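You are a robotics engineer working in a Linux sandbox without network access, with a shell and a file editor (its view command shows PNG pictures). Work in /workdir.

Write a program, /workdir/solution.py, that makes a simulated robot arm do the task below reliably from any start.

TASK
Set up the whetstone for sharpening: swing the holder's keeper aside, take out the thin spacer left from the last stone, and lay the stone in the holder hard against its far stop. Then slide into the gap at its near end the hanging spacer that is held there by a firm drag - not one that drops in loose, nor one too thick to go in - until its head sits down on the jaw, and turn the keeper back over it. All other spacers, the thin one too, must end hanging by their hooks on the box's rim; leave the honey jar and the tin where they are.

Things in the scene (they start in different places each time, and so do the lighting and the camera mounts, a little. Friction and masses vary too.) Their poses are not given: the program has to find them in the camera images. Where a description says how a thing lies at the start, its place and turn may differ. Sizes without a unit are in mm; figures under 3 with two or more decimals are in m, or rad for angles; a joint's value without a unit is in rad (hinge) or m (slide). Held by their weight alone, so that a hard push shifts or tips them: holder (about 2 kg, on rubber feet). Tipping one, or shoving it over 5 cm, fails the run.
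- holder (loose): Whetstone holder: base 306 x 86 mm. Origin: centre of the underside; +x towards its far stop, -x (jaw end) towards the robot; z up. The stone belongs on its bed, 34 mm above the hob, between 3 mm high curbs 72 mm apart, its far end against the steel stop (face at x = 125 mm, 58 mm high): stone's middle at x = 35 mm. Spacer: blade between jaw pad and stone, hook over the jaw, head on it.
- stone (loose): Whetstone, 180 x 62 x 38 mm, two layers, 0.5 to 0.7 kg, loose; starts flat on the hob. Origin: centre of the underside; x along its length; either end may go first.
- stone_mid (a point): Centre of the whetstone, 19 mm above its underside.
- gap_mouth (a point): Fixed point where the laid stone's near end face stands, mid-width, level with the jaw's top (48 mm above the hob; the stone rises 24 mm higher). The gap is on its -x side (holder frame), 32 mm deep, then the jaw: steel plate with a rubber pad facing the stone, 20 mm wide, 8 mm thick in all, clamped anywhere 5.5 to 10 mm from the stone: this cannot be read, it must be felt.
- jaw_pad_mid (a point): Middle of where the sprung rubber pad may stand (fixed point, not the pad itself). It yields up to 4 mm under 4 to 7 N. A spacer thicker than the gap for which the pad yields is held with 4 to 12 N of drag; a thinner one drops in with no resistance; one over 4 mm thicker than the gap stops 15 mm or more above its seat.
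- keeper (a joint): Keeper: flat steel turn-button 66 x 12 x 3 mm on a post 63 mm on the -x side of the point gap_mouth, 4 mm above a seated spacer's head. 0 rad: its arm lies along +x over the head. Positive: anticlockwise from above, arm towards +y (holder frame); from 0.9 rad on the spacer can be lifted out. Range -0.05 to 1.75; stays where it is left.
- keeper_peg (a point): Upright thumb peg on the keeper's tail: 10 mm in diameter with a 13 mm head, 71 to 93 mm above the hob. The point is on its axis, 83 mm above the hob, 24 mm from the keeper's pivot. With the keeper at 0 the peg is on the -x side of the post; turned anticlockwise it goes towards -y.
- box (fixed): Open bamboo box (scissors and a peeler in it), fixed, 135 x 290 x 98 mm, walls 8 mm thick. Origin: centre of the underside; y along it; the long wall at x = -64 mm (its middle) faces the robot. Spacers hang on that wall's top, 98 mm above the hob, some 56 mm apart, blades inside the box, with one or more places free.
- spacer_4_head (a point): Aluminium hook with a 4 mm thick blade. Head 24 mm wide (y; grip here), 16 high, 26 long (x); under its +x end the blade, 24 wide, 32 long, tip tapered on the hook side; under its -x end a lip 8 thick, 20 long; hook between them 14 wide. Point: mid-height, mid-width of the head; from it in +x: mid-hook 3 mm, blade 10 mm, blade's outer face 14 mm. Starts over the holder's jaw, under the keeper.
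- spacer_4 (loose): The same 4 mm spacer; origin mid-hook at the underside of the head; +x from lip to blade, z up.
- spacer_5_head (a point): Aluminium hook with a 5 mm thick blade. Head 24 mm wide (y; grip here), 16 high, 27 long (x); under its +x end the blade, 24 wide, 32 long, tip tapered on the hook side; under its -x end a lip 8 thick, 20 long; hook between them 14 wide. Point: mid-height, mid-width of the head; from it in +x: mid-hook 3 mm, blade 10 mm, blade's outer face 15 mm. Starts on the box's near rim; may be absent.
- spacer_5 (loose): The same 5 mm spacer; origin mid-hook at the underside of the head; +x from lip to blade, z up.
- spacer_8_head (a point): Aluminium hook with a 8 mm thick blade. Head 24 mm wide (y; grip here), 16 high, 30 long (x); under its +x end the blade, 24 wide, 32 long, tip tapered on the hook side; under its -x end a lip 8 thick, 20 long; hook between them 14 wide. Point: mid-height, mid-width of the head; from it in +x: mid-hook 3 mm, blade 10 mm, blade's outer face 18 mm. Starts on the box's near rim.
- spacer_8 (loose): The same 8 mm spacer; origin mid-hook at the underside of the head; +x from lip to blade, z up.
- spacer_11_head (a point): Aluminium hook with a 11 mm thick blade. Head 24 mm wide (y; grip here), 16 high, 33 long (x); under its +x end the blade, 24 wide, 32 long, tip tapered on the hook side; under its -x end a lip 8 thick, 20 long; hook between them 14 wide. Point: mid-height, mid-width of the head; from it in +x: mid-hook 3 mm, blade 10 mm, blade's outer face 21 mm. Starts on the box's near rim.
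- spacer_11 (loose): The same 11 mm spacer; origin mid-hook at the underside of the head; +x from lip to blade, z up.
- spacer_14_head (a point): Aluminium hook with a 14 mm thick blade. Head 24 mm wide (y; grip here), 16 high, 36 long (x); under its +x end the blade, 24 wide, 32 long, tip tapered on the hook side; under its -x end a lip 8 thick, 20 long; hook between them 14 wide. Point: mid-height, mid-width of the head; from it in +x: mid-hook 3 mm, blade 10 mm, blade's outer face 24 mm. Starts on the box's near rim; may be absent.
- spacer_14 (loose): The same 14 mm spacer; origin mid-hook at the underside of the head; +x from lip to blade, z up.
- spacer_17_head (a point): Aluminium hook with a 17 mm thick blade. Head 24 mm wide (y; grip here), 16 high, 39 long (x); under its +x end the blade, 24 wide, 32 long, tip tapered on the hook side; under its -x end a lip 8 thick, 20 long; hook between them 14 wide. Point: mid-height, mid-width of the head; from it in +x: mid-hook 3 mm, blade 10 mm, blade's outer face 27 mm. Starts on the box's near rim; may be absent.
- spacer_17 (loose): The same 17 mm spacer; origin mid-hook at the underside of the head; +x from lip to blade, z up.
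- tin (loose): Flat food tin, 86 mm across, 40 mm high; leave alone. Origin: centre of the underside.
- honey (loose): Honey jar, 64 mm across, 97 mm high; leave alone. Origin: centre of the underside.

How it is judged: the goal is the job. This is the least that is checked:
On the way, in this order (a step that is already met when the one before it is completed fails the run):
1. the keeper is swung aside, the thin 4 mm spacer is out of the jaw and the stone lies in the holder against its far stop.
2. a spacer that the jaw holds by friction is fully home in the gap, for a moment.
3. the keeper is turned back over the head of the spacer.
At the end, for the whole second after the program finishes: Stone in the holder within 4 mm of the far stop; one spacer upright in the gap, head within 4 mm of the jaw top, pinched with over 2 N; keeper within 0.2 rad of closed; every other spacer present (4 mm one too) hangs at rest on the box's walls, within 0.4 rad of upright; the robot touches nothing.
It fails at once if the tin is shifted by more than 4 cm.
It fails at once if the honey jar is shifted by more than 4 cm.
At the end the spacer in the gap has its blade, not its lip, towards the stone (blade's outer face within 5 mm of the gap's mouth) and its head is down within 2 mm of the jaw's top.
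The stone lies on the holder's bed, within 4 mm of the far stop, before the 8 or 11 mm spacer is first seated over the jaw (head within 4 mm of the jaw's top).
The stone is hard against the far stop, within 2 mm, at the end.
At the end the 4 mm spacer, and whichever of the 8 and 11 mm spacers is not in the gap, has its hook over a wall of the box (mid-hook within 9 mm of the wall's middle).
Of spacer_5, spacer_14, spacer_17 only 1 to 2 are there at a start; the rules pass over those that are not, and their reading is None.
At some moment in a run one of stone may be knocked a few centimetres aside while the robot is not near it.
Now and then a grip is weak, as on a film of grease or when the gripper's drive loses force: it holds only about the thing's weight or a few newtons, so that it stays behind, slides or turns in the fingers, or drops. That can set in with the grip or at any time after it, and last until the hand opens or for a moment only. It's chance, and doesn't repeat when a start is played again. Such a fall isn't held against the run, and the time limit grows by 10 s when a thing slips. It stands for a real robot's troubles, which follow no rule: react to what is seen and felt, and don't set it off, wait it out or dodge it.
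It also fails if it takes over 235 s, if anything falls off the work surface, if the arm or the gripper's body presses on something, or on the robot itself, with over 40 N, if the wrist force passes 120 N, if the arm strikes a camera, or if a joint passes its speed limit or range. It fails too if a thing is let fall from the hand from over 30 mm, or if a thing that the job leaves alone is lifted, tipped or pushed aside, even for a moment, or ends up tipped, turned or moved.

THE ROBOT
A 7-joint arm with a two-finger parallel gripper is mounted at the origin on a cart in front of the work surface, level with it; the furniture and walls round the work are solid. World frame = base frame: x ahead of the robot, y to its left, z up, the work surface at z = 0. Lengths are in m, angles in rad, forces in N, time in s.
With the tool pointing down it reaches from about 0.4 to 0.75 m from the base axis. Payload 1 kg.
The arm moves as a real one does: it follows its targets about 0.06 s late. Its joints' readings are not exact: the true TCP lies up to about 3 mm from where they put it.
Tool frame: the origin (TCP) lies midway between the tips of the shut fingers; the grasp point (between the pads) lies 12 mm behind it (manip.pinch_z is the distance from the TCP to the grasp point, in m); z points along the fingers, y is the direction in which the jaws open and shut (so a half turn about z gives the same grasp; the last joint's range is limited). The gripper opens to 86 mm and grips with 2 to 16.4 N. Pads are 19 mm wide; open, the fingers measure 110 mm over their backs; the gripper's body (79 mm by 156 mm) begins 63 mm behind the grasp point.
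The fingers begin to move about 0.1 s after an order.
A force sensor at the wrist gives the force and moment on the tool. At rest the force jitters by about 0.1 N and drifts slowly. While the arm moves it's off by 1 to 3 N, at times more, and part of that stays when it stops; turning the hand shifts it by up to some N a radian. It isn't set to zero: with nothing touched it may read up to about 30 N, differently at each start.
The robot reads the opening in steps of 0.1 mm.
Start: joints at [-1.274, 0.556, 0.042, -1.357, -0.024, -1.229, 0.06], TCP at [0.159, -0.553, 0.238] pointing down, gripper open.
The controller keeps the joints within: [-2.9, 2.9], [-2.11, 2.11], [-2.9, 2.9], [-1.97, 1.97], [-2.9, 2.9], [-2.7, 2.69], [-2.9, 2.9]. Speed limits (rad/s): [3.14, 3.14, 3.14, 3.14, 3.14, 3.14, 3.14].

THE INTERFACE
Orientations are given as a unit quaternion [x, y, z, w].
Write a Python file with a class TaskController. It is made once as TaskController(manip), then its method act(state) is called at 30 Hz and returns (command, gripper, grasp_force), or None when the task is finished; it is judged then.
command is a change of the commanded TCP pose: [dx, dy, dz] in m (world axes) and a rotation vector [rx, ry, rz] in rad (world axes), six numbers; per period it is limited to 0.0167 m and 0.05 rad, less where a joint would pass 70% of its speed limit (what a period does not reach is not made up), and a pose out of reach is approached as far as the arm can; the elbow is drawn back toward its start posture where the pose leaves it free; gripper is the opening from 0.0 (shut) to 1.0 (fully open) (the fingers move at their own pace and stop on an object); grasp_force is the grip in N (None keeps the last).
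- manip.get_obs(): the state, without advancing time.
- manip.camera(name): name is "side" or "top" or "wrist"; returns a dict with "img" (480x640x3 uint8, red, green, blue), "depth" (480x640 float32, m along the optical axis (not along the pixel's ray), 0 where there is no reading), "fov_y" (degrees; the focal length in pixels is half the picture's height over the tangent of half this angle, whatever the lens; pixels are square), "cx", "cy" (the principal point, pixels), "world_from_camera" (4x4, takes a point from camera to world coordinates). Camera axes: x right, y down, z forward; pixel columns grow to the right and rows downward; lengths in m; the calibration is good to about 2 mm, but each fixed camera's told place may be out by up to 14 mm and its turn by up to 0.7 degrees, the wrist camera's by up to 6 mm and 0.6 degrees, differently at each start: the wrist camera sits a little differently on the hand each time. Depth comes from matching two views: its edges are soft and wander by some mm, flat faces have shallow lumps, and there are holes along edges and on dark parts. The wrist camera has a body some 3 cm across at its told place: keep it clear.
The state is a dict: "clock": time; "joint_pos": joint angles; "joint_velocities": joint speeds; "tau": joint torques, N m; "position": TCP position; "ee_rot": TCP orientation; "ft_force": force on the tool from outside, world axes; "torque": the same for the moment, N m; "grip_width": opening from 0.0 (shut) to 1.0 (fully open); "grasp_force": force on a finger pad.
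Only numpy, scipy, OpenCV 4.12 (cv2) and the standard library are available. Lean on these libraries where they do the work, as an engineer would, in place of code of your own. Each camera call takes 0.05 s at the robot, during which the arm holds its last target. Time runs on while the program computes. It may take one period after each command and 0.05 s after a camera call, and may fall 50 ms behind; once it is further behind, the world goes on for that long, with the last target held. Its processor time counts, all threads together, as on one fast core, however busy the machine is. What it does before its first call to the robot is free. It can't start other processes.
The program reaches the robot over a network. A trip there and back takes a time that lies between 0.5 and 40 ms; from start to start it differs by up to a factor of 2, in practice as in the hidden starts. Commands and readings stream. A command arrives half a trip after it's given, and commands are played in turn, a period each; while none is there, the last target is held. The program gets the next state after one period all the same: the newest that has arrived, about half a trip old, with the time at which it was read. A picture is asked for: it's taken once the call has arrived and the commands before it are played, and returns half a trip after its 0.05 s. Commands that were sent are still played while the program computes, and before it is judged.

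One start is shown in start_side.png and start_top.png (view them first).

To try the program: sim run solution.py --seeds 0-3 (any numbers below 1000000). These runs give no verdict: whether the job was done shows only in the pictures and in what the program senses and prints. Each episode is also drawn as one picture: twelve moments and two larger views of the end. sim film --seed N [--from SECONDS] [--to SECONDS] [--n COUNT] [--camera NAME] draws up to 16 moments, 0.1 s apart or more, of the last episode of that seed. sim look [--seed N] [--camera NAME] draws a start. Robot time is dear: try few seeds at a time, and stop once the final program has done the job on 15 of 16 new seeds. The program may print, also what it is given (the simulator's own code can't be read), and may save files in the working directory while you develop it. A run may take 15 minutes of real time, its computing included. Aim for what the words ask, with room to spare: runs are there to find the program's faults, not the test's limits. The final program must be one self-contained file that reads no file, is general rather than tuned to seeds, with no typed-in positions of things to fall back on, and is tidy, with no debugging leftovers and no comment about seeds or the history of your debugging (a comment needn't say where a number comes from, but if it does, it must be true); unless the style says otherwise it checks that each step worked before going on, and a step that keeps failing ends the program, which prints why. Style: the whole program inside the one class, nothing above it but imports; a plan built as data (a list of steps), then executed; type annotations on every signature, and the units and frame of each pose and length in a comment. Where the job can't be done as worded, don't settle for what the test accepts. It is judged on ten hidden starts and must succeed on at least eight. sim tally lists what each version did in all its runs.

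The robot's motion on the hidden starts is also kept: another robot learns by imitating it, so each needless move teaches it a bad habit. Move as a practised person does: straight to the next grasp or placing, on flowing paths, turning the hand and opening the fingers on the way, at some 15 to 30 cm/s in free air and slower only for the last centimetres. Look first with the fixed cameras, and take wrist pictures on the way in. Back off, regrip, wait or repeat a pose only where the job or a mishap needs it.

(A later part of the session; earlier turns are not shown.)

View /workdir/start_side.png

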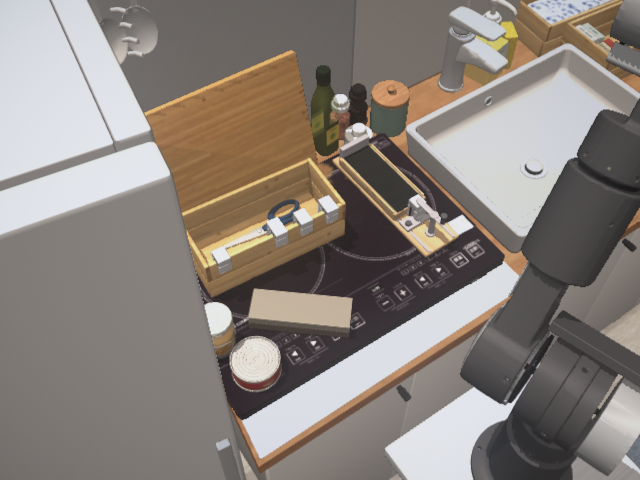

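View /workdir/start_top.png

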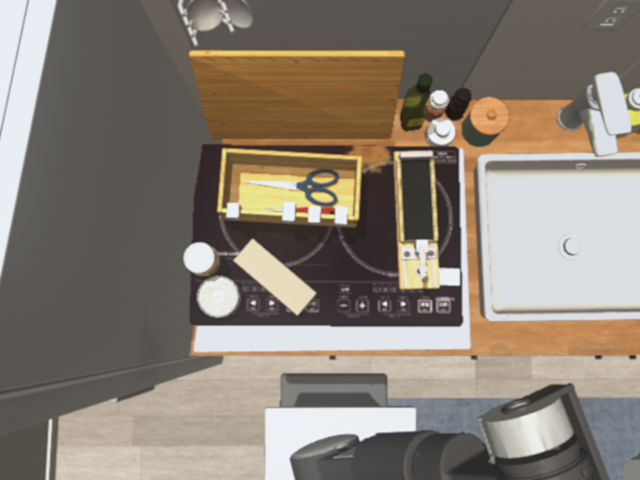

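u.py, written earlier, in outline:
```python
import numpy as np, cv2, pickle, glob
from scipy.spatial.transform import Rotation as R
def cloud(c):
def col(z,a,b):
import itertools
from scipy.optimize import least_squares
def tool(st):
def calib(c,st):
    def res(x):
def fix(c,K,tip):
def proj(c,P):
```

```bash
cd /workdir; cat > solution.py <<'E'
import itertools
from collections import deque
from dataclasses import dataclass, field
from typing import Any, Callable, Generator, Optional

import cv2
import numpy as np
from scipy import fft, ndimage, optimize, signal
from scipy.spatial.transform import Rotation


class TaskController:
    """Sets a whetstone up in its holder and wedges it with the spacer that fits.

    Lengths are in m, angles in rad, forces in N, times in s.  A "frame" is a 4x4
    matrix from a thing's own axes to the world (base axes, z = 0 on the hob).  The
    hand frame has its origin at the TCP, x towards the wrist camera, y along the
    jaws' travel and z up the fingers.  A "pose" is a hand frame written as
    [x, y, z, yaw, pitch, roll] in the world.
    """

    Motion = Generator[tuple, None, Any]  # yields one robot command per period

    class Fault(Exception):
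        """A step did not work; it may be tried again."""

    @dataclass
    class Step:
        name: str
        run: Callable
        args: tuple = ()
        tries: int = 4

    @dataclass
    class Picture:
        image: np.ndarray   # RGB
        points: np.ndarray  # per pixel, m, world; NaN where there is no depth
        camera: np.ndarray  # frame of the camera
        focal: float        # px
        centre: np.ndarray  # px
        hand: Optional[np.ndarray] = None  # hand frame when a wrist picture was taken

    @dataclass(eq=False)
    class Spacer:
        frame: np.ndarray  # origin mid-hook under the head, +x from lip to blade
        place: str         # "rim", "jaw", "hand" or "lost"
        readings: list = field(default_factory=list)  # measured blade thicknesses, m

        @property
        def thickness(self) -> Optional[float]:
            """Blade thickness, m, or None while it has not been seen close up."""
            if not self.readings:
                return None
            sizes = np.array([0.004, 0.005, 0.008, 0.011, 0.014, 0.017])
            return float(sizes[np.abs(sizes - np.median(self.readings)).argmin()])

    # Robot.
    PERIOD = 1 / 30     # s
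    LAG = 0.085         # s from giving a target to reading the arm there
    SMOOTHING = 9       # periods over which corners and speed changes are blended
    FAST, CARRY, NEAR, SLOW, CREEP = 0.28, 0.22, 0.12, 0.04, 0.010  # m/s
    TURN = 1.2          # rad/s
    OPENING = 0.086     # m between the pads, fully open
    GRIP = 16.4         # N
    FLIP = np.diag([1.0, -1.0, -1.0, 1.0])  # tool axes <-> hand axes
    PAD = ((-0.00867, 0.00867), (0.043, 0.04595), (-0.0274, -0.0022))  # open pad: x, |y|, z, m, tool frame

    # Holder, m, holder frame.
    BED_Z, JAW_Z, STOP_Z = 0.034, 0.048, 0.058
    STOP_X, MOUTH_X, PIVOT_X = 0.125, -0.055, -0.118
    PEG_RADIUS, PEG_GRIP_Z = 0.024, 0.078
    KEEPER_ASIDE = 1.25  # rad
    # Box, m, box frame.
    WALL_X, RIM_Z, RACK_END_Y = -0.0635, 0.098, 0.113
    # Stone, m, stone frame.
    STONE = (0.180, 0.062, 0.038)
    STONE_GRIP_Z = 0.013
    # Spacers, m, spacer frame.
    HEAD_Z, HEAD_WIDTH, BLADE_LENGTH = 0.016, 0.024, 0.032
    LIP_X, HOOK_X = -0.015, 0.007  # the lip's outer face, the blade's inner face
    CANDIDATES = (0.008, 0.011)    # blades that can suit a gap of 5.5 to 10 mm, thinner first

    # Height map of the work area: m per cell, first cell's corner (m, world), cells.
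    CELL, MAP_ORIGIN, MAP_SIZE = 0.004, np.array([0.26, -0.40]), (144, 180)
    # Things seen from above, as patches (x0, x1, y0, y1, height), m, each in its own frame.
    SHAPES = {
        "holder": [(-0.165, 0.165, -0.055, 0.055, 0.0), (-0.153, 0.153, -0.043, 0.043, 0.016),
                   (-0.052, 0.135, -0.040, 0.040, 0.035), (-0.145, -0.058, -0.008, 0.008, 0.060),
                   (0.125, 0.135, -0.035, 0.035, 0.050)],
        "box": [(-0.085, 0.085, -0.160, 0.160, 0.0), (-0.070, 0.070, -0.147, 0.147, 0.090),
                (-0.056, 0.056, -0.133, 0.133, 0.012)],
        "stone": [(-0.104, 0.104, -0.045, 0.045, 0.0), (-0.090, 0.090, -0.031, 0.031, 0.038)],
    }
    # Level edges (x0, y0, x1, y1, z), m, own frame, with the outside on their right.
    HOLDER_BASE = [(-0.153, 0.040, -0.153, 0.010, 0.0145), (-0.153, -0.010, -0.153, -0.040, 0.0145),
                   (-0.150, -0.043, -0.092, -0.043, 0.0145), (-0.092, 0.043, -0.150, 0.043, 0.0145)]
    HOLDER_BED = [(-0.045, -0.040, 0.120, -0.040, 0.036), (0.120, 0.040, -0.045, 0.040, 0.036),
                  (-0.052, 0.036, -0.052, 0.016, 0.035), (-0.052, -0.016, -0.052, -0.036, 0.035)]
    HOLDER_MAT = [(-0.045, -0.0324, 0.120, -0.0324, 0.0345), (0.120, 0.0324, -0.045, 0.0324, 0.0345),
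                  (-0.052, 0.030, -0.052, 0.016, 0.0345), (-0.052, -0.016, -0.052, -0.030, 0.0345)]
    BOX_RIM = [(-0.0675, 0.140, -0.0675, -0.140, 0.098), (-0.062, -0.145, 0.060, -0.145, 0.098),
               (0.060, 0.145, -0.062, 0.145, 0.098)]
    STONE_TOP = [(-0.087, -0.031, 0.087, -0.031, 0.038), (0.090, -0.028, 0.090, 0.028, 0.038),
                 (0.087, 0.031, -0.087, 0.031, 0.038), (-0.090, 0.028, -0.090, -0.028, 0.038)]

    def __init__(self, manip: Any) -> None:
        cv2.setNumThreads(1)
        self.manip = manip
        self.plan = [
            self.Step("look over the hob", self._survey),
            self.Step("swing the keeper aside", self._turn_keeper, (self.KEEPER_ASIDE,)),
            self.Step("hang the thin spacer on the box", self._clear_jaw),
            self.Step("lay the stone against the stop", self._lay_stone, tries=6),
            self.Step("fit the spacer that drags", self._fit_spacer, tries=6),
            self.Step("turn the keeper back", self._turn_keeper, (0.0,)),
            self.Step("withdraw and check", self._withdraw),
        ]
        self.templates = {
            "holder": self._make_templates("holder", np.arange(-0.6, 0.61, 0.05)),
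            "box": self._make_templates("box", np.arange(-0.4, 0.41, 0.04)),
            "stone": self._make_templates("stone", np.arange(0.0, np.pi, 0.08)),
        }
        # What is known of the scene: frames in the world.
        self.holder = self.box = self.stone = np.eye(4)
        self.keeper = 0.0  # rad
        self.spacers: list = []
        self.loose: set = set()  # blade thicknesses (m) that dropped in without drag
        self.told_mount = self.mount = np.eye(4)  # wrist camera in the hand frame: told, calibrated
        self.floor = 0.0   # height of the hob by the arm's own readings, m
        # Motion.
        self.state: dict = {}
        self.goal = np.zeros(6)  # pose that runs along the straight legs of the path
        self.trail: deque = deque(maxlen=self.SMOOTHING)  # its latest values, blended into the target
        self.targets: deque = deque(maxlen=12)  # latest [time, target pose]
        self.forces: deque = deque(maxlen=24)   # latest wrist forces, world axes
        self.trim = np.zeros(6)  # added to the target to cancel the arm's steady error
        self.sent = np.eye(4)    # hand frame commanded so far
        self.opening, self.squeeze = self.OPENING, self.GRIP
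        self.held_width: Optional[float] = None  # m, while something is being carried
        self.held = np.eye(4)    # frame of the carried thing in the hand frame
        self.program = self._execute()

    def act(self, state: dict) -> Optional[tuple]:
        self.state = state
        self.forces.append(np.array(state["ft_force"]))
        return next(self.program, None)

    def _execute(self) -> Motion:
        """Carry out the plan, repeating a step that fails a limited number of times."""
        self.sent = self._hand()
        self._halt(self._pose(self.sent))
        for step in self.plan:
            for attempt in range(1, step.tries + 1):
                try:
                    if attempt > 1:
                        yield from self._recover()
                    yield from step.run(*step.args)
                    break
                except self.Fault as fault:
                    self._halt(self._pose(self._hand()))
                    print(f"{self.state['clock']:.1f} s: '{step.name}', try {attempt}: {fault}")
            else:
                print(f"Giving up: could not {step.name}.")
                return
        print(f"Done after {self.state['clock']:.1f} s.")

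    # ------------------------------------------------------------------ steps

    def _survey(self) -> Motion:
        """Find everything roughly from above, and calibrate the wrist camera."""
        heights = self._height_map(self.manip.camera("top"))
        self._calibrate_wrist(self.manip.camera("wrist"))
        self.holder, self.box, self.stone = (self._match(heights, n) for n in ("holder", "box", "stone"))
        thin = self.Spacer(self.holder @ self._frame(self.MOUTH_X - 0.012, 0, self.JAW_Z), "jaw", [0.004] * 99)
        self.spacers = [thin] + [self.Spacer(self._on_rim(y), "rim") for y in self._rack_from_above(heights)]
        rough = self.holder
        yield from self._approach(self.holder @ self._frame(-0.110, 0, 0.170), self.FAST)
        self._see_holder(self._snap(), reach=0.040)
        # The top camera's error, now known at the holder, is much the same for the rest.
        shift = self._frame(*(self.holder - rough)[:2, 3])
        self.box, self.stone = shift @ self.box, shift @ self.stone
        for spacer in self.spacers:
            spacer.frame = shift @ spacer.frame

    def _turn_keeper(self, angle: float) -> Motion:
        """Pinch the thumb peg and lead it round the pivot to `angle`, rad."""
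        self.opening = 0.034
        yield from self._approach(self._frame(z=0.040) @ self._at_peg(self.keeper), self.NEAR)
        picture = self._snap()
        self._see_holder(picture)
        self._see_keeper(picture)
        yield from self._go(self._frame(z=0.022) @ self._at_peg(self.keeper), self.NEAR)
        if (yield from self._feel(self._at_peg(self.keeper), 2 * self.SLOW, 6.0)):
            raise self.Fault("the fingers met something beside the peg")
        yield from self._close(0.008, 0.016, force=6.0)
        for turn in np.linspace(self.keeper, angle, 9)[1:]:
            yield from self._go(self._at_peg(turn), self.SLOW)
        yield from self._settle(precise=False)
        yield from self._release(0.040)
        self.keeper = angle
        yield from self._go(self._frame(z=0.035) @ self._at_peg(angle), self.NEAR)
        yield from self._approach(self.holder @ self._frame(-0.078, 0, 0.118 if angle else 0.160), self.NEAR)
        picture = self._snap()
        self._see_holder(picture)
        self._see_keeper(picture)
        if abs(self.keeper - angle) > (0.22 if angle else 0.10):
            raise self.Fault(f"the keeper stands at {self.keeper:.2f} rad")
        for spacer in self._spacers_at("jaw"):
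            self._see_spacer(picture, spacer)

    def _clear_jaw(self) -> Motion:
        """Move whatever spacer is on the jaw to the box."""
        for spacer in self._spacers_at("jaw"):
            yield from self._take(spacer)
            yield from self._hang(spacer)

    def _lay_stone(self) -> Motion:
        """Pick the stone up, lower it between stop and jaw and slide it home."""
        yield from self._take_stone()
        yield from self._carry_stone()
        yield from self._lower_stone()
        yield from self._release(0.080)
        yield from self._go(self._frame(z=0.045) @ self._frame_of(self.goal), self.CARRY)
        yield from self._approach(self.holder @ self._frame(0.030, 0, 0.160), self.FAST)
        self._see_stone(self._snap())
        self._check_stone()

    def _fit_spacer(self) -> Motion:
        """Try the likely spacers, thinner first, and leave in the one that is held by drag."""
        yield from self._clear_jaw()
        for thickness in self.CANDIDATES:
            if thickness in self.loose:
                continue
            spacer = yield from self._find_spacer(thickness)
            yield from self._take(spacer)
            if (yield from self._insert(spacer)):
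                return
            self.loose.add(thickness)
            yield from self._lift(spacer)
            yield from self._hang(spacer)
        self.loose.clear()
        raise self.Fault("every spacer tried dropped in loose")

    def _withdraw(self) -> Motion:
        """Come to rest clear of the work and check the result."""
        yield from self._settle(precise=False)
        picture = self._snap()
        for spacer in self._spacers_at("jaw"):
            if not self._see_spacer(picture, spacer) or not self._seated(spacer):
                raise self.Fault("the spacer is no longer seated")

    def _recover(self) -> Motion:
        """After a fault: put down what is in the hand and get clear."""
        for spacer in self._spacers_at("hand"):
            yield from self._go(self._frame(z=0.06) @ self._frame_of(self.goal), self.NEAR)
            yield from self._hang(spacer)
        yield from self._release(min(self._width() + 0.018, self.OPENING))
        yield from self._go(self._frame(*self.goal[:2], max(self.goal[2], 0.160), self.goal[3]), self.NEAR)

    # ---------------------------------------------------------------- keeper

    def _at_peg(self, angle: float) -> np.ndarray:
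        """Hand frame that pinches the peg with the keeper at `angle`; the hand turns half as far."""
        x, y = self.PIVOT_X - self.PEG_RADIUS * np.cos(angle), -self.PEG_RADIUS * np.sin(angle)
        return self.holder @ self._frame(x, y, self.PEG_GRIP_Z, angle / 2)

    # --------------------------------------------------------------- spacers

    def _spacers_at(self, place: str) -> list:
        return [spacer for spacer in self.spacers if spacer.place == place]

    def _on_rim(self, y: float) -> np.ndarray:
        """Frame of a spacer hanging on the near wall at `y`, m, box frame."""
        return self.box @ self._frame(self.WALL_X, y, self.RIM_Z)

    def _rim_y(self, frame: np.ndarray) -> float:
        """Place of a frame along the box, m, box frame."""
        return float(self._local(self.box, frame[:3, 3])[1])

    def _seated(self, spacer: Spacer) -> bool:
        offset = self._local(self.holder, spacer.frame[:3, 3])
        return abs(offset[2] - self.JAW_Z) < 0.0014 and abs(offset[1]) < 0.008

    def _find_spacer(self, thickness: float) -> Motion:
        """Return the hanging spacer with this blade, passing over those not yet measured."""
        for _ in range(4):
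            hanging = self._spacers_at("rim")
            for spacer in hanging:
                if spacer.thickness == thickness:
                    return spacer
            unknown = [s for s in hanging if s.thickness is None] or hanging
            if not unknown:
                break
            ys = np.array([self._rim_y(s.frame) for s in unknown])
            y = np.clip(self._rim_y(self._hand()), ys.max() - 0.06, ys.min() + 0.06) if np.ptp(ys) < 0.12 else 0.0
            yield from self._approach(self._frame(z=0.115) @ self._on_rim(y), self.FAST)
            self._see_rack(self._snap())
        raise self.Fault(f"no {thickness * 1000:.0f} mm spacer seen on the rim")

    def _spacer_grip(self, spacer: Spacer) -> np.ndarray:
        """Hand frame on the spacer's head: near the blade, with the fingers clear of the stone."""
        return spacer.frame @ self._frame(self.HOOK_X + spacer.thickness - 0.0135, 0, 0.0022)

    def _take(self, spacer: Spacer) -> Motion:
        """Grip a spacer by its head and lift it off the rim or the jaw."""
        self.opening = 0.042
        wanted = spacer.thickness
        if np.linalg.norm(self.goal[:3] - spacer.frame[:3, 3]) > 0.085 or spacer.place == "rim":
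            yield from self._approach(self._frame(z=0.060) @ self._spacer_grip(spacer), self.FAST)
            picture = self._snap()
            if spacer.place == "rim":
                self._see_box(picture)
            if not self._see_spacer(picture, spacer):
                spacer.place = "lost"
                raise self.Fault("the spacer is not where it was")
            if spacer.thickness != wanted:
                raise self.Fault("from close up this is another spacer")
        yield from self._go(self._frame(z=0.032) @ self._spacer_grip(spacer), self.NEAR)
        yield from self._go(self._frame(z=0.012) @ self._spacer_grip(spacer), self.NEAR)
        if (yield from self._feel(self._spacer_grip(spacer), self.SLOW, 5.0)):
            raise self.Fault("the fingers met something beside the spacer")
        yield from self._close(0.021, 0.028, self.GRIP)
        self._grasped(spacer.frame)
        yield from self._lift(spacer)

    def _lift(self, spacer: Spacer) -> Motion:
        """Draw the gripped spacer straight up until its blade is free."""
        start = self._frame_of(self.goal)
        yield from self._go(self._frame(z=0.022) @ start, 2 * self.SLOW)
        spacer.place = "hand"
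        yield from self._go(self._frame(z=0.062) @ start, self.NEAR * 1.5)

    def _free_place(self, preferred: float) -> float:
        """The roomy place on the rim nearest to `preferred`; both m, y in the box frame."""
        ys = np.linspace(-self.RACK_END_Y, self.RACK_END_Y, 227)
        room = np.min([np.abs(ys - self._rim_y(s.frame)) for s in self._spacers_at("rim")] + [ys * 0 + 0.054], axis=0)
        ys = ys[room >= min(room.max() - 0.001, 0.052)]
        return float(ys[np.abs(ys - preferred).argmin()])

    def _hang(self, spacer: Spacer) -> Motion:
        """Hook the carried spacer over the box's near wall."""
        y = self._free_place(self._rim_y(self._hand()))
        over = self._holding(self._on_rim(y) @ self._frame(x=-0.008, z=0.080))
        yield from self._arc_to(over, self.FAST)
        picture = self._snap()
        self._see_rack(picture)
        self._see_held_spacer(picture, spacer)
        # With the blade nearer the wall than the lip, a thick spacer hangs level.
        seat = self._on_rim(self._free_place(y)) @ self._frame(x=-0.0007)
        yield from self._go(self._holding(self._frame(z=0.056) @ seat), self.NEAR * 1.5)
        yield from self._go(self._holding(self._frame(z=0.040) @ seat), self.NEAR)
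        yield from self._feel(self._holding(self._frame(z=0.0005) @ seat), 1.3 * self.SLOW, 3.5)
        if (self._hand() @ self.held)[2, 3] > self.RIM_Z + 0.005:
            raise self.Fault("the hook did not go over the wall")
        yield from self._release(0.042)
        spacer.frame, spacer.place = seat, "rim"
        yield from self._go(self._frame(z=0.045) @ self._frame_of(self.goal), self.CARRY)

    def _insert(self, spacer: Spacer) -> Motion:
        """Slide the carried spacer down the stone's end; if it drags, seat it and let go.

        Returns False, with the spacer still in the hand, if it dropped in loose.
        """
        def at(clear: float, height: float) -> np.ndarray:
            """Hand frame with the blade `clear` of the stone and the head `height` over the jaw."""
            x = -self.STONE[0] / 2 - clear - self.HOOK_X - spacer.thickness
            y = self._local(self.stone, (self.holder @ self._frame(self.MOUTH_X))[:3, 3])[1]
            frame = self.stone @ self._frame(x, y)
            return self._holding(self._frame(*frame[:2, 3], self.JAW_Z + height, self._yaw(self.stone)))

        yield from self._arc_to(at(0.004, 0.090), self.FAST)
        picture = self._snap()
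        self._see_held_spacer(picture, spacer)
        self._see_holder(picture)
        self._see_stone(picture, near=self.stone)
        self._check_stone()
        entry = self.BLADE_LENGTH + 0.004
        yield from self._go(at(0.003, 0.062), self.NEAR * 1.5)
        if (yield from self._feel(at(0.0025, entry), 2 * self.SLOW, 4.0)):
            raise self.Fault("the blade met something above the gap")
        tare = self._force(5)
        if not (yield from self._feel(at(-0.004, entry), self.CREEP, 1.6, tare)):
            raise self.Fault("the blade did not find the stone's end")
        drag, height = yield from self._slide_down(tare)
        print(f"{spacer.thickness * 1000:.0f} mm spacer: {drag:.1f} N of drag")
        if height > 0.006:
            raise self.Fault(f"the spacer stopped {height * 1000:.0f} mm above its seat")
        spacer.frame, spacer.place = self._hand() @ self.held, "jaw"
        if drag < 2.2:
            return False
        yield from self._release(0.040)
        yield from self._approach(self._frame(z=0.058) @ self._frame_of(self.goal), self.NEAR * 1.5)
        if not self._see_spacer(self._snap(), spacer) or not self._seated(spacer):
            raise self.Fault("the spacer's head is not down on the jaw")
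        return True

    def _slide_down(self, tare: np.ndarray) -> Motion:
        """Push the spacer down into the gap, yielding sideways; `tare` is the free wrist force.

        Returns the drag, N, and how far above its seat the head stopped, m.
        """
        along = self.stone[:3, 0]
        drags = []
        while True:
            force = self._force(2) - tare
            height = (self._hand() @ self.held)[2, 3] - self.JAW_Z
            aim = (self._frame_of(self.goal) @ self.held)[2, 3] - self.JAW_Z
            if 0.002 < height < 0.014:
                drags.append(force[2])
            drag = float(np.median(drags)) if drags else float(force[2])
            if force[2] > 19.0 or aim < -0.008 or (height < 0.002 and force[2] > drag + 4.0):
                break
            self.goal[:3] += along * np.clip((force @ along) * 0.00003, -0.0001, 0.0001)
            self.goal[2] -= self.PERIOD * (0.030 if aim > 0.003 else self.CREEP)
            yield from self._tick(contact=True)
        self._halt(self._past_target(self.LAG))
        return drag, height

    # ----------------------------------------------------------------- stone

    def _check_stone(self) -> None:
        offset = self._local(self.holder, self.stone[:3, 3])
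        short = self.STOP_X - self.STONE[0] / 2 - offset[0]
        if abs(offset[2] - self.BED_Z) > 0.002 or self.stone[2, 2] < np.cos(0.03) or abs(offset[1]) > 0.006:
            raise self.Fault("the stone does not lie flat on the bed")
        if short > 0.0025:
            raise self.Fault(f"the stone is {short * 1000:.1f} mm short of the stop")

    def _obstacles(self) -> np.ndarray:
        """Points on top of the tall things round the stone, m, world."""
        ys, xs = np.linspace(-0.145, 0.145, 49), np.linspace(-0.0675, 0.0675, 23)
        rim = [(xs[0], y, self.RIM_Z) for y in ys] + [(x, y, self.RIM_Z) for x in xs for y in ys[[0, -1]]]
        head = list(itertools.product((self.LIP_X, 0.0, 0.020), (-0.012, 0.0, 0.012), (self.HEAD_Z,)))
        peg = [(x, y, 0.093 - self.PEG_GRIP_Z) for x in (-0.006, 0.006) for y in (-0.006, 0.006)]
        parts = [(self.box, rim), (self._at_peg(self.keeper), peg)] + [(s.frame, head) for s in self._spacers_at("rim")]
        return np.vstack([self._world(frame, np.array(points)) for frame, points in parts])

    def _hand_clearance(self, hand: np.ndarray, obstacles: np.ndarray) -> float:
        """Least distance, m, from the open hand's body, finger slides and fingers to the points."""
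        x, y, z = self._local(hand, obstacles).T
        gaps = [np.linalg.norm(np.maximum([np.abs(x) - half_x, np.abs(y) - half_y, low - z], 0), axis=0).min()
                for half_x, half_y, low in ((0.036, 0.078, 0.073), (0.016, 0.078, 0.060), (0.011, 0.056, 0.0))]
        return float(min(gaps))

    def _take_stone(self) -> Motion:
        """Grip the stone across its middle, first raking it out if it lies too near the box."""
        self.opening = self.OPENING
        yield from self._arc_to(self._frame(*self.stone[:2, 3], 0.165, self._yaw(self.stone)), self.FAST)
        picture = self._snap()
        self._see_stone(picture)
        grip = self.stone @ self._frame(z=self.STONE_GRIP_Z)
        obstacles = self._obstacles()
        side = -np.sign(self._local(grip, self.box[:3, 3])[1])  # along the jaws, away from the box
        shift = next((s for s in np.arange(0.0, 0.07, 0.002)
                      if self._hand_clearance(grip @ self._frame(y=side * s), obstacles) > 0.004), 0.0)
        final = grip @ self._frame(y=side * shift)
        entry = final
        if shift > 0.007:
            # Lean the hand away from the box, so that only the far finger goes in beside it.
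            entry = grip @ self._frame(y=side * 0.006, z=0.005, roll=-side * 0.27)
        yield from self._go(self._frame(z=0.110 if shift else 0.075) @ entry, self.CARRY)
        yield from self._go(self._frame(z=0.030) @ entry, self.CARRY)
        if (yield from self._feel(entry, 2 * self.SLOW, 7.0)):
            raise self.Fault("the hand met something beside the stone")
        if entry is not final:
            yield from self._go(final, self.SLOW)
            yield from self._settle(precise=False)
        yield from self._close(0.058, 0.066, self.GRIP)
        self._grasped(self._frame(*(final - grip)[:2, 3]) @ self.stone)

    def _carry_path(self, target: np.ndarray) -> list:
        """Stone frames that lead to above `target`: low and round the box if there is room."""
        start, end = self._pose(self._hand() @ self.held), self._pose(target)
        start[2] = end[2] = 0.084  # the underside clears the keeper and the tin
        start[4:] = 0.0
        obstacles = self._obstacles()
        for back, turned, part in itertools.product(np.arange(0.0, 0.11, 0.02), (0.5, 0.75, 0.25, 1.0), (0.5, 0.75)):
            via = start + (end - start) * [part, part, 0, turned, 0, 0]
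            via[:3] -= back * self.box[:3, 0]
            poses = np.vstack([np.linspace(start, via, 8)[2:], np.linspace(via, end, 8)])
            gaps = [np.abs(self._local(self._frame(*pose), obstacles)[:, :2]) - np.array(self.STONE[:2]) / 2
                    for pose in poses]
            if np.hypot(*via[:2]) > 0.41 and np.linalg.norm(np.maximum(gaps, 0), axis=-1).min() > 0.014:
                return [self._frame(*pose) for pose in (start, via, end)]
        start[2] = end[2] = 0.140
        return [self._frame(*start), self._frame(*end)]

    def _over_bed(self, short: float, height: float) -> np.ndarray:
        """Stone frame `short` of the stop and `height` over the bed, m."""
        return self.holder @ self._frame(self.STOP_X - self.STONE[0] / 2 - short, 0, self.BED_Z + height)

    def _carry_stone(self) -> Motion:
        """Lift the stone, see that it sits still in the hand, and bring it over the bed."""
        yield from self._approach(self._frame(z=0.020) @ self._frame_of(self.goal), 2 * self.SLOW)
        self._see_held_stone(self._snap())
        path = self._carry_path(self._over_bed(0.003, 0.0))
        for frame in path[:-1]:
            yield from self._go(self._holding(frame), self.CARRY)
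        yield from self._approach(self._holding(path[-1]), self.CARRY)
        self._see_held_stone(self._snap())

    def _lower_stone(self) -> Motion:
        """Lower the stone between stop and jaw, feel the stop and set it down there."""
        short = 0.0028
        yield from self._go(self._holding(self._over_bed(short, 0.033)), self.NEAR)
        for _ in range(3):
            yield from self._feel(self._holding(self._over_bed(short, 0.0015)), self.SLOW, 4.0)
            height = (self._hand() @ self.held)[2, 3]
            if height < self.BED_Z + 0.006:
                break
            yield from self._go(self._frame(z=0.004) @ self._frame_of(self.goal), self.SLOW)
            short += 0.002 if height > (self.STOP_Z + self.JAW_Z) / 2 else -0.002
            yield from self._go(self._holding(self._over_bed(short, height + 0.004 - self.BED_Z)), self.SLOW)
        else:
            raise self.Fault("the stone does not go down between stop and jaw")
        tare = self._force(5)
        push = self._frame(*self.holder[:2, 0] * 0.009) @ self._frame_of(self.goal)
        if not (yield from self._feel(push, self.CREEP, 4.0, tare)):
            raise self.Fault("the stone did not reach the stop")
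        yield from self._feel(self._frame(z=-0.006) @ self._frame_of(self.goal), self.CREEP, 5.5, tare)
        self.stone = self._hand() @ self.held

    # ---------------------------------------------------------------- motion

    def _hand(self) -> np.ndarray:
        """Measured hand frame."""
        frame = np.eye(4)
        frame[:3, :3] = Rotation.from_quat(self.state["ee_rot"]).as_matrix()
        frame[:3, 3] = np.array(self.state["position"]) - [0, 0, self.floor]
        return frame @ self.FLIP

    def _width(self) -> float:
        """Measured opening, m."""
        return self.state["grip_width"] * self.OPENING

    def _force(self, count: int) -> np.ndarray:
        """Mean of the latest wrist forces, N, world axes."""
        return np.mean(list(self.forces)[-count:], axis=0)

    def _holding(self, frame: np.ndarray) -> np.ndarray:
        """Hand frame that puts the carried thing at `frame`."""
        return frame @ np.linalg.inv(self.held)

    def _grasped(self, frame: np.ndarray) -> None:
        """Note that the thing at `frame` is now in the fingers, which centre and square it."""
        x, _, z = (np.linalg.inv(self._hand()) @ frame)[:3, 3]
        self.held, self.held_width = self._frame(x, 0, z), self._width()

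    def _past_target(self, age: float) -> np.ndarray:
        """The target pose of `age` s ago."""
        history = np.array(self.targets)
        return np.array([np.interp(self.state["clock"] - age, history[:, 0], c) for c in history[:, 1:].T])

    def _halt(self, pose: np.ndarray) -> None:
        """Drop the rest of the path and stand at `pose`."""
        self.goal = pose.copy()
        self.trail.extend([pose.copy()] * self.SMOOTHING)
        self.targets.append(np.r_[self.state["clock"] - 1e-6, pose])

    def _tick(self, contact: bool = False) -> Motion:
        """Send one period's command; out of contact, also trim away the arm's steady error."""
        if self.held_width is not None and self._width() < self.held_width - 0.005:
            self.held_width = None
            raise self.Fault("the thing slipped out of the fingers")
        self.trail.append(self.goal.copy())
        target = np.average(self.trail, axis=0, weights=np.hanning(self.SMOOTHING + 4)[2:-2])
        self.targets.append(np.r_[self.state["clock"], target])
        if not contact:
            rates = np.abs(target - self._past_target(0.2)) / 0.2 / [1, 1, 1, 5, 5, 5]
            gains = 0.12 / (1 + (rates / 0.01) ** 2) / (1 + (np.linalg.norm(rates) / 0.15) ** 2)
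            self.trim += gains * (self._past_target(self.LAG) - self._pose(self._hand()))
            self.trim = np.clip(self.trim, -0.03, 0.03)
        wanted = self._frame(*(target + self.trim))
        move = wanted[:3, 3] - self.sent[:3, 3]
        turn = Rotation.from_matrix(wanted[:3, :3] @ self.sent[:3, :3].T).as_rotvec()
        share = 1 / max(1.0, np.linalg.norm(move) / 0.015, np.linalg.norm(turn) / 0.048)
        self.sent[:3, 3] += move * share
        self.sent[:3, :3] = Rotation.from_rotvec(turn * share).as_matrix() @ self.sent[:3, :3]
        yield np.r_[move, turn] * share, self.opening / self.OPENING, self.squeeze

    def _leg(self, hand: np.ndarray, speed: float) -> np.ndarray:
        """Poses, one per period, on the straight way from the present goal to a hand frame."""
        end = self._pose(hand)
        step = end - self.goal
        duration = max(np.linalg.norm(step[:3]) / speed, np.linalg.norm(step[3:]) / self.TURN)
        return np.linspace(self.goal, end, int(np.ceil(duration / self.PERIOD - 0.3)) + 1)[1:]

    def _go(self, hand: np.ndarray, speed: float) -> Motion:
        """Head for a hand frame at `speed`, m/s; the next move blends in without a stop."""
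        for self.goal in self._leg(hand, speed):
            yield from self._tick()
            if len(self.forces) > 12 and np.linalg.norm(self._force(2) - self.forces[-12]) > 22.0:
                raise self.Fault("the hand ran into something")

    def _approach(self, hand: np.ndarray, speed: float) -> Motion:
        """Head for a hand frame and ease off near it, ready for a picture."""
        yield from self._go(hand, speed)
        for _ in range(self.SMOOTHING // 2 + 1):
            yield from self._tick()

    def _arc_to(self, hand: np.ndarray, speed: float) -> Motion:
        """Approach a hand frame over the top of the box and what hangs on it."""
        start, end = self.goal.copy(), self._pose(hand)
        distance = np.linalg.norm(end[:2] - start[:2])
        for part in ((0.2, 0.7) if distance > 0.04 else ()):
            via = start + (end - start) * part
            via[2] = max(via[2], 0.150 if self.held_width is None else 0.172)
            yield from self._go(self._frame(*via), speed)
        yield from self._approach(hand, speed)

    def _settle(self, precise: bool = True) -> Motion:
        """Let the hand arrive at its goal."""
        for _ in range(self.SMOOTHING):
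            yield from self._tick(contact=not precise)

    def _feel(self, hand: np.ndarray, speed: float, limit: float, tare: Optional[np.ndarray] = None) -> Motion:
        """Move to a hand frame, but stop and return True if resisted by `limit`, N.

        The force is taken against `tare`, N, world axes, or else against its recent past.
        """
        way = hand[:3, 3] - self.goal[:3]
        way /= max(np.linalg.norm(way), 1e-9)
        poses = list(self._leg(hand, speed)) + [self._pose(hand)] * self.SMOOTHING
        for self.goal in poses:
            yield from self._tick(contact=tare is not None)
            free = np.median(list(self.forces)[-12:-3], axis=0) if tare is None else tare
            if (free - self._force(2)) @ way > limit:
                self._halt(self._past_target(self.LAG + self.PERIOD))
                return True
        return False

    def _close(self, least: float, most: float, force: float) -> Motion:
        """Shut the fingers on something between `least` and `most` wide, m."""
        self.opening, self.squeeze = 0.0, force
        widths = []
        while len(widths) < 8 or (np.ptp(widths[-3:]) > 0.0002 and len(widths) < 45):
            yield from self._tick(contact=True)
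            widths.append(self._width())
        if not least < widths[-1] < most:
            raise self.Fault(f"the fingers closed to {widths[-1] * 1000:.0f} mm")

    def _release(self, opening: float) -> Motion:
        """Open the fingers to `opening`, m, and wait until they are clear."""
        clear = min(self._width() + 0.006, opening - 0.002)
        self.opening, self.held_width = opening, None
        for _ in range(20):
            yield from self._tick(contact=True)
            if self._width() > clear:
                break

    # ------------------------------------------------------------ top camera

    def _picture(self, shot: dict, camera: np.ndarray, stride: int = 1) -> Picture:
        """Turn a camera's reply into world points, given the camera's frame."""
        depth = shot["depth"][::stride, ::stride]
        rows, columns = shot["depth"].shape
        focal = rows / 2 / np.tan(np.radians(shot["fov_y"]) / 2)
        u = ((np.arange(0, columns, stride) - shot["cx"]) / focal).astype(np.float32)
        v = ((np.arange(0, rows, stride) - shot["cy"]) / focal).astype(np.float32)[:, None]
        depth = np.where(depth > 0, depth, np.float32(np.nan))
        points = cv2.transform(cv2.merge([u * depth, v * depth, depth]), camera[:3])
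        return self.Picture(shot["img"][::stride, ::stride], points, camera, focal, np.array([shot["cx"], shot["cy"]]))

    def _hob_plane(self, picture: Picture, about: np.ndarray, band: float, noise: float) -> Optional[tuple]:
        """Fit the hob among the points within `band` of z = 0, m.

        Returns the rotation that levels it and its height, m, under the point `about`.
        """
        colour = picture.image.astype(int)
        points = picture.points[(np.abs(picture.points[..., 2]) < band) & (colour[..., 1] < colour[..., 2] + 12)]
        if len(points) < 400:
            return None
        counts, bins = np.histogram(points[:, 2], 12)
        terms = np.c_[points[:, :2] - about[:2], np.ones(len(points))]
        plane = np.array([0, 0, bins[counts.argmax():][:2].mean()])
        for tolerance in np.array([3.0, 2.0, 1.3, 1.0]) * noise:
            close = np.abs(terms @ plane - points[:, 2]) < tolerance
            plane = np.linalg.lstsq(terms[close], points[close, 2], rcond=None)[0]
        if np.linalg.eigvalsh(np.cov(terms[close, :2].T))[0] < 0.03 ** 2:
            return None
        return Rotation.from_rotvec([-plane[1], plane[0], 0]).as_matrix(), float(plane[2])

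    def _height_map(self, shot: dict) -> np.ndarray:
        """Heights over the hob, m, on the map's grid, from the top camera."""
        camera = np.array(shot["world_from_camera"])
        hob = self._hob_plane(self._picture(shot, camera, 4), camera[:3, 3], 0.025, 0.004)
        if hob is None:
            raise self.Fault("the top camera does not see the hob")
        camera[:3, :3] = hob[0] @ camera[:3, :3]
        camera[2, 3] -= hob[1]
        points = self._picture(shot, camera).points.reshape(-1, 3)
        cells = (points[:, :2] - self.MAP_ORIGIN) / self.CELL
        inside = ((cells >= 0) & (cells < self.MAP_SIZE)).all(axis=1)
        heights = np.full(self.MAP_SIZE, -1.0, np.float32)
        np.maximum.at(heights, tuple(cells[inside].astype(int).T), points[inside, 2])
        return np.clip(np.where(heights < -0.9, cv2.dilate(heights, np.ones((3, 3))), heights), 0, 0.13)

    def _make_templates(self, name: str, yaws: np.ndarray) -> list:
        """Spectra with which `_match` compares a shape, at each yaw, with the height map."""
        x, y = np.meshgrid(*(np.fft.fftfreq(n, 1 / n) * self.CELL for n in self.MAP_SIZE), indexing="ij")
        templates = []
        for yaw in yaws:
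            u, v = np.cos(yaw) * x + np.sin(yaw) * y, np.cos(yaw) * y - np.sin(yaw) * x
            heights, weights = np.zeros(self.MAP_SIZE), np.zeros(self.MAP_SIZE)
            for x0, x1, y0, y1, height in self.SHAPES[name]:
                patch = (u >= x0) & (u <= x1) & (v >= y0) & (v <= y1)
                heights[patch], weights[patch] = height, 1.0
            weights /= weights.sum()
            spectra = [fft.rfft2(a.astype(np.float32)).conj() for a in (weights, weights * heights)]
            templates.append((yaw, *spectra, (weights * heights ** 2).sum()))
        return templates

    def _match(self, heights: np.ndarray, name: str) -> np.ndarray:
        """Frame at which a shape differs least from the height map."""
        plain, squared = fft.rfft2(heights), fft.rfft2(heights ** 2)
        fits = []
        for yaw, weights, weighted, energy in self.templates[name]:
            misfit = fft.irfft2(squared * weights - 2 * plain * weighted) + energy
            fits.append((misfit.min(), misfit.argmin(), yaw))
        misfit, cell, yaw = min(fits)
        if np.sqrt(misfit) > 0.6 * max(patch[4] for patch in self.SHAPES[name]):
            raise self.Fault(f"the top camera does not see the {name}")
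        x, y = self.MAP_ORIGIN + (np.array(np.unravel_index(cell, self.MAP_SIZE)) + 0.5) * self.CELL
        return self._frame(x, y, 0, (yaw + np.pi / 2) % np.pi - np.pi / 2)

    def _rack_from_above(self, heights: np.ndarray) -> np.ndarray:
        """Where heads stand out over the box's near wall: y, m, box frame."""
        x, y = np.meshgrid(self.WALL_X + np.arange(-0.012, 0.017, 0.004), np.arange(-0.150, 0.151, 0.002))
        cells = (self._world(self.box, np.dstack([x, y, 0 * x]))[..., :2] - self.MAP_ORIGIN) / self.CELL - 0.5
        profile = ndimage.map_coordinates(heights, cells.transpose(2, 0, 1), order=1).max(axis=1)
        peaks, _ = signal.find_peaks(ndimage.uniform_filter1d(profile, 7), height=0.101, distance=18)
        return y[peaks, 0]

    # ---------------------------------------------------------- wrist camera

    def _calibrate_wrist(self, shot: dict) -> None:
        """Find the camera's true place on the hand from the outlines of the open, amber pads."""
        self.told_mount = np.linalg.inv(self._hand()) @ shot["world_from_camera"]
        picture = self._picture(shot, self.told_mount)
        near = cv2.dilate(((shot["depth"] > 0) & (shot["depth"] < 0.2)).astype(np.uint8), np.ones((7, 7)))
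        amber = cv2.morphologyEx(near * (shot["img"][..., 2] < 0.62 * shot["img"][..., 0]),
                                 cv2.MORPH_OPEN, np.ones((5, 5)))
        outlines = sorted(cv2.findContours(amber, cv2.RETR_EXTERNAL, cv2.CHAIN_APPROX_SIMPLE)[0], key=cv2.contourArea)
        if len(outlines) < 2:
            raise self.Fault("the wrist camera does not see the pads")
        turns = np.arange(24) * np.pi / 12
        directions = np.array([np.cos(turns), np.sin(turns)])
        seen = np.array([(outline[:, 0] @ directions).max(axis=0) + 0.5 for outline in outlines[-2:]])
        seen = seen[np.argsort(seen[:, 0])]
        corners = np.array(list(itertools.product(*self.PAD)))
        pads = np.array([corners * [1, 1, -1], corners * [1, -1, -1]])  # left, right; hand frame

        def place(error: np.ndarray) -> np.ndarray:
            """The mount moved by [x, y, z, yaw], mm and mrad, hand frame."""
            return self._frame(*error / 1000) @ self.told_mount

        def misfit(error: np.ndarray) -> np.ndarray:
            picture.camera = place(error)
            return ((self._project(picture, pads) @ directions).max(axis=1) - seen).ravel()

        self.mount = place(optimize.least_squares(misfit, np.zeros(4), loss="soft_l1").x)

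    def _snap(self) -> Picture:
        """Take a wrist picture; the hob in it refines the camera's tilt and the hob's height."""
        shot = self.manip.camera("wrist")
        hand = self._frame(z=-self.floor) @ shot["world_from_camera"] @ np.linalg.inv(self.told_mount)
        hob = self._hob_plane(self._picture(shot, hand @ self.mount, 6), hand[:3, 3], 0.010, 0.0012)
        if hob is not None and self.held_width is None:
            tilt = np.eye(4)
            tilt[:3, :3] = hand[:3, :3].T @ hob[0] @ hand[:3, :3]
            self.mount = tilt @ self.mount
            self.floor += hob[1]
            hand[2, 3] -= hob[1]
        picture = self._picture(shot, hand @ self.mount)
        picture.hand = hand
        return picture

    def _project(self, picture: Picture, points: np.ndarray) -> np.ndarray:
        """Pixels (column, row) of points given in m, world."""
        seen = self._local(picture.camera, points)
        return seen[..., :2] / seen[..., 2:] * picture.focal + picture.centre

    def _points_in(self, picture: Picture, frame: np.ndarray, low: tuple, high: tuple) -> np.ndarray:
        """The picture's points inside a box from `low` to `high`; all m, in `frame`."""
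        corners = self._project(picture, self._world(frame, np.array(list(itertools.product(*zip(low, high))))))
        (u0, v0), (u1, v1) = np.clip([corners.min(axis=0), corners.max(axis=0)], 0, 9999).astype(int)
        points = self._local(frame, picture.points[v0:v1, u0:u1].reshape(-1, 3))
        return points[((points > low) & (points < high)).all(axis=1)]

    def _edge(self, picture: Picture, frame: np.ndarray, edge: tuple, reach: float, by_colour: bool) -> Optional[float]:
        """How far outward of its expected place a level edge is seen, m, within `reach`.

        By depth the edge is where the surface falls away; by colour, the sharpest change.
        """
        start, end = np.array([*edge[:2], edge[4]]), np.array([*edge[2:4], edge[4]])
        outward = np.array([end[1] - start[1], start[0] - end[0], 0]) / np.linalg.norm(end - start)
        pitch, half = (0.0002, 4) if by_colour else (0.0005, 6)
        across = np.arange(-reach - half * pitch, reach + (half + 0.5) * pitch, pitch)
        grid = np.linspace(start, end, 9)[:, None] + across[:, None] * outward
        pixels = self._project(picture, self._world(frame, grid)).astype(np.float32)
        surface = cv2.remap(picture.points, pixels, None, cv2.INTER_NEAREST, borderValue=(9.0, 9.0, 9.0))
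        heights = self._local(frame, surface)[..., 2] - edge[4]
        hidden = (heights > 0.005) | (surface[..., 0] == 9.0)
        if by_colour:
            clear = ~hidden.any(axis=1)
            if clear.sum() < 5 or (np.abs(heights) < 0.004).mean() < 0.15:
                return None
            colours = np.log(cv2.remap(picture.image, pixels, None, cv2.INTER_LINEAR)[clear] + 15.0)
            kernel = np.r_[np.ones(half), 0, -np.ones(half)] / half
            score = np.linalg.norm(np.median(ndimage.convolve1d(colours, kernel, axis=1), axis=0), axis=1)
        else:
            level = np.where(hidden, np.nan, np.abs(heights) < 0.005).mean(axis=0)
            score = np.nan_to_num(ndimage.convolve1d(level, np.r_[-np.ones(half), 0, np.ones(half)] / half))
            score = score * (1 - 0.2 * np.abs(across) / reach)
        best = half + int(score[half:-half].argmax())
        if score[best] < (0.06 if by_colour else 0.55) or best in (half, len(score) - half - 1):
            return None
        weights = np.maximum(score[best - half:best + half + 1] - 0.7 * score[best], 0)
        return float(np.average(across[best - half:best + half + 1], weights=weights))

    def _align(self, picture: Picture, frame: np.ndarray, edges: list, reach: float,
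               by_colour: bool) -> Optional[np.ndarray]:
        """Shift and turn a frame in its own plane so that its edges meet those seen."""
        rows, offsets = [], []
        eye = self._local(frame, picture.camera[:3, 3])[:2]
        for x0, y0, x1, y1, z in edges:
            length = np.hypot(x1 - x0, y1 - y0)
            outward = np.array([y1 - y0, x0 - x1]) / length
            if by_colour and (eye - [x0, y0]) @ outward > 0.004:
                continue  # seen from outside it is a faint crease, not an outline
            cuts = np.linspace([x0, y0], [x1, y1], max(round(length / 0.018), 1) + 1)
            for a, b in zip(cuts, cuts[1:]):
                offset = self._edge(picture, frame, (*a, *b, z), reach, by_colour)
                if offset is not None:
                    x, y = (a + b) / 2
                    rows.append([*outward, x * outward[1] - y * outward[0]])
                    offsets.append(offset)
        if len(offsets) < 4:
            return None
        rows, offsets = np.array(rows), np.array(offsets)
        weights = np.ones(len(offsets))
        for scale in np.geomspace(reach / 2, 0.0003 if by_colour else 0.001, 8):
            normal = (rows.T * weights) @ rows + np.diag([1e-3, 1e-3, 1e-5])
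            step = np.linalg.solve(normal, (rows.T * weights) @ offsets)
            weights = 1 / (1 + ((rows @ step - offsets) / scale) ** 2)
        return frame @ self._frame(step[0], step[1], 0, step[2])

    def _track(self, picture: Picture, frame: np.ndarray, steps: list, lines: list, reach: float) -> Optional[np.ndarray]:
        """Refine a frame by its steps in depth, then by its lines in colour."""
        for distance in ((reach, 0.008) if reach > 0.010 else (reach,)):
            frame = self._align(picture, frame, steps, distance, False)
            if frame is None:
                return None
        sharp = self._align(picture, frame, lines, 0.003, True)
        return frame if sharp is None else sharp

    def _lay_on(self, picture: Picture, frame: np.ndarray, low: tuple, high: tuple) -> Optional[np.ndarray]:
        """Raise and tilt a frame so that the plane midway up the box from `low` to `high`
        (m, in the frame) becomes the surface seen in that box."""
        points = self._points_in(picture, frame, low, high)
        points = points[::len(points) // 3000 + 1]
        if len(points) < 60:
            return None
        terms, close = np.c_[points[:, :2], np.ones(len(points))], np.ones(len(points), bool)
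        for _ in range(5):
            plane = np.linalg.lstsq(terms[close], points[close, 2], rcond=None)[0]
            misses = np.abs(terms @ plane - points[:, 2])
            close = misses < max(0.0008, 2 * np.median(misses))
        lean = self._frame(z=plane[2], pitch=-np.arctan(plane[0]), roll=np.arctan(plane[1]))
        return frame @ lean @ self._frame(z=-(low[2] + high[2]) / 2)

    def _see_holder(self, picture: Picture, reach: float = 0.008) -> None:
        frame = self._track(picture, self.holder, self.HOLDER_BASE + self.HOLDER_BED,
                            self.HOLDER_BASE + self.HOLDER_MAT, reach)
        if frame is not None:
            self.holder = frame
        elif reach > 0.010:
            raise self.Fault("the wrist camera does not see the holder")

    def _see_keeper(self, picture: Picture) -> None:
        """Read the keeper's angle from its arm."""
        pivot = self.holder @ self._frame(self.PIVOT_X)
        x, y, _ = self._points_in(picture, pivot, (-0.015, -0.015, 0.0685), (0.048, 0.048, 0.075)).T
        arm = (np.hypot(x, y) > 0.022) & (np.hypot(x, y) < 0.045)
        if arm.sum() > 300:
            self.keeper = float(np.median(np.arctan2(y, x)[arm]))

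    def _see_box(self, picture: Picture, reach: float = 0.008) -> None:
        frame = self._track(picture, self.box, self.BOX_RIM, self.BOX_RIM, reach)
        if frame is not None:
            for spacer in self._spacers_at("rim"):
                if spacer.thickness is None:
                    spacer.frame = frame @ np.linalg.inv(self.box) @ spacer.frame
            self.box = frame
        elif reach > 0.010:
            raise self.Fault("the wrist camera does not see the box")

    def _see_rack(self, picture: Picture) -> None:
        """Refine the box, and measure each spacer that the picture shows on its rim."""
        self._see_box(picture, reach=0.020)
        heads = self._points_in(picture, self._on_rim(0.0), (-0.010, -0.140, 0.012), (0.010, 0.140, 0.020))
        counts, bins = np.histogram(heads[:, 1], np.arange(-0.140, 0.141, 0.002))
        labels, _ = ndimage.label(counts > 25)
        for (run,) in ndimage.find_objects(labels):
            if run.stop - run.start < 9:
                continue
            y = (bins[run.start] + bins[run.stop]) / 2
            known = [s for s in self._spacers_at("rim") if abs(self._rim_y(s.frame) - y) < 0.028]
            spacer = known[0] if known else self.Spacer(self._on_rim(y), "rim")
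            spacer.frame = self._on_rim(y)
            if self._see_spacer(picture, spacer) and not known:
                self.spacers.append(spacer)

    def _measure_spacer(self, picture: Picture, frame: np.ndarray, spacer: Spacer, gripped: bool) -> Optional[np.ndarray]:
        """Frame of a spacer that is roughly at `frame`; also notes its blade's thickness."""
        top = self._lay_on(picture, frame, (-0.009, -0.007, self.HEAD_Z - 0.012), (0.005, 0.007, self.HEAD_Z + 0.012))
        if top is None:
            return None
        if top[:3, 2] @ frame[:3, 2] > np.cos(0.05):  # too slight a tilt to tell on so small a face
            top = frame @ self._frame(z=self._local(frame, top[:3, 3])[2])
        head = self._points_in(picture, top, (-0.024, -0.008, self.HEAD_Z - 0.0015), (0.034, 0.008, self.HEAD_Z + 0.0015))
        if len(head) < 100:
            return None
        back, front = np.percentile(head[:, 0], (1, 99)) + [-0.001, 0.001]
        ends = [self._edge(picture, top, (x, side * -0.008, x, side * 0.008, self.HEAD_Z), 0.003, True)
                for x, side in ((back, -1), (front, 1))]
        back, front = back - (ends[0] or 0.0), front + (ends[1] or 0.0)
        reading = front - back - (self.HOOK_X - self.LIP_X)
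        if None not in ends and 0.002 < reading < 0.019:
            spacer.readings.append(reading)
        top = top @ self._frame(x=back - self.LIP_X)
        if gripped:
            return top
        head = self._points_in(picture, top, (-0.011, -0.019, self.HEAD_Z - 0.0015), (0.007, 0.019, self.HEAD_Z + 0.0015))
        return top @ self._frame(y=np.percentile(head[:, 1], (3, 97)).mean()) if len(head) > 100 else None

    def _see_spacer(self, picture: Picture, spacer: Spacer) -> bool:
        frame = self._measure_spacer(picture, spacer.frame, spacer, gripped=False)
        if frame is not None:
            spacer.frame = frame
        return frame is not None

    def _see_held_spacer(self, picture: Picture, spacer: Spacer) -> None:
        frame = self._measure_spacer(picture, picture.hand @ self.held, spacer, gripped=True)
        if frame is None:
            raise self.Fault("the spacer is not seen in the fingers")
        x, _, z, _, pitch, _ = self._pose(np.linalg.inv(picture.hand) @ frame)
        self.held = self._frame(x, 0, z, pitch=pitch)

    def _measure_stone(self, picture: Picture, frame: np.ndarray, reach: float) -> Optional[np.ndarray]:
        """Frame of the stone, which is within `reach`, m, of `frame`."""
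        for band in (0.020, 0.004):
            frame = self._lay_on(picture, frame, (-0.075, -0.020, self.STONE[2] - band), (0.075, 0.020, self.STONE[2] + band))
            if frame is None:
                return None
        return self._track(picture, frame, self.STONE_TOP, self.STONE_TOP, reach)

    def _see_stone(self, picture: Picture, near: Optional[np.ndarray] = None) -> None:
        frame = self._measure_stone(picture, self.stone, 0.045 if near is None else 0.008)
        if frame is None:
            raise self.Fault("the wrist camera does not see the stone")
        self.stone = frame

    def _see_held_stone(self, picture: Picture) -> None:
        frame = self._measure_stone(picture, picture.hand @ self.held, 0.012)
        if frame is None:
            raise self.Fault("the stone is not seen in the fingers")
        self.held = np.linalg.inv(picture.hand) @ frame

    # -------------------------------------------------------------- geometry

    @staticmethod
    def _frame(x: float = 0.0, y: float = 0.0, z: float = 0.0,
               yaw: float = 0.0, pitch: float = 0.0, roll: float = 0.0) -> np.ndarray:
        frame = np.eye(4)
        frame[:3, :3] = Rotation.from_euler("ZYX", [yaw, pitch, roll]).as_matrix()
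        frame[:3, 3] = x, y, z
        return frame

    def _frame_of(self, pose: np.ndarray) -> np.ndarray:
        return self._frame(*pose)

    @staticmethod
    def _pose(frame: np.ndarray) -> np.ndarray:
        return np.r_[frame[:3, 3], Rotation.from_matrix(frame[:3, :3]).as_euler("ZYX")]

    @staticmethod
    def _yaw(frame: np.ndarray) -> float:
        return float(np.arctan2(frame[1, 0], frame[0, 0]))

    @staticmethod
    def _world(frame: np.ndarray, points: np.ndarray) -> np.ndarray:
        """Points given in `frame`, in the world."""
        return points @ frame[:3, :3].T + frame[:3, 3]

    @staticmethod
    def _local(frame: np.ndarray, points: np.ndarray) -> np.ndarray:
        """Points given in the world, in `frame`."""
        return (points - frame[:3, 3]) @ frame[:3, :3]
E
cat > t1.py <<'E'
from u import *
import time
from solution import TaskController as TC
class M:
    def camera(s,n): return s.c
def mk(top,w,st):
    m=M();t=TC(m);t.state=st
    t0=time.process_time();H=t._height_map(top);t._calibrate_wrist(w)
    t.holder,t.box,t.stone=(t._match(H,n) for n in('holder','box','stone'));r=t._rack_from_above(H)
    print(round(time.process_time()-t0,2),r,t._pose(t.mount@np.linalg.inv(t.told_mount))[:4]*1000)
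    t.spacers=[t.Spacer(t._on_rim(y),'rim') for y in r]
    return m,t
for f in sorted(glob.glob('d/p0_*')):
    d=pickle.load(open(f,'rb'));mk(d['top'],d['wrist'],d['st'])
for f in sorted(glob.glob('d/p1_*')):
    log,pics,fd=pickle.load(open(f,'rb'));m,t=mk(pics[0][1],pics[1][1],pics[1][2]);rough=t.holder
    for n,c,a,b in pics[2:]:
        if n=='side': continue
        m.c=c;t0=time.process_time();p=t._snap()
        if n[0]=='h':
            t._see_holder(p,.04 if n=='h22' else .008);t._see_keeper(p);print(n,t._pose(t.holder),t.keeper,t.floor,end='')
            if n=='h22':
                s=t._frame(*(t.holder-rough)[:2,3]);t.box=s@t.box;t.stone=s@t.stone;print(t._pose(t.box),t._pose(t.stone))
                for k in t.spacers:k.frame=s@k.frame
        if n[0]=='b':
            t._see_rack(p);print(n,t._pose(t.box),[(t._pose(np.linalg.inv(t.box)@s.frame)[:3],np.array(s.readings)*1000) for s in t.spacers],end='')
        if n[0]=='s': t._see_stone(p);print(t._pose(t.stone),end='')
        print(' t',round(time.process_time()-t0,3))
E
export OMP_NUM_THREADS=1 OPENBLAS_NUM_THREADS=1; python3 t1.py
```

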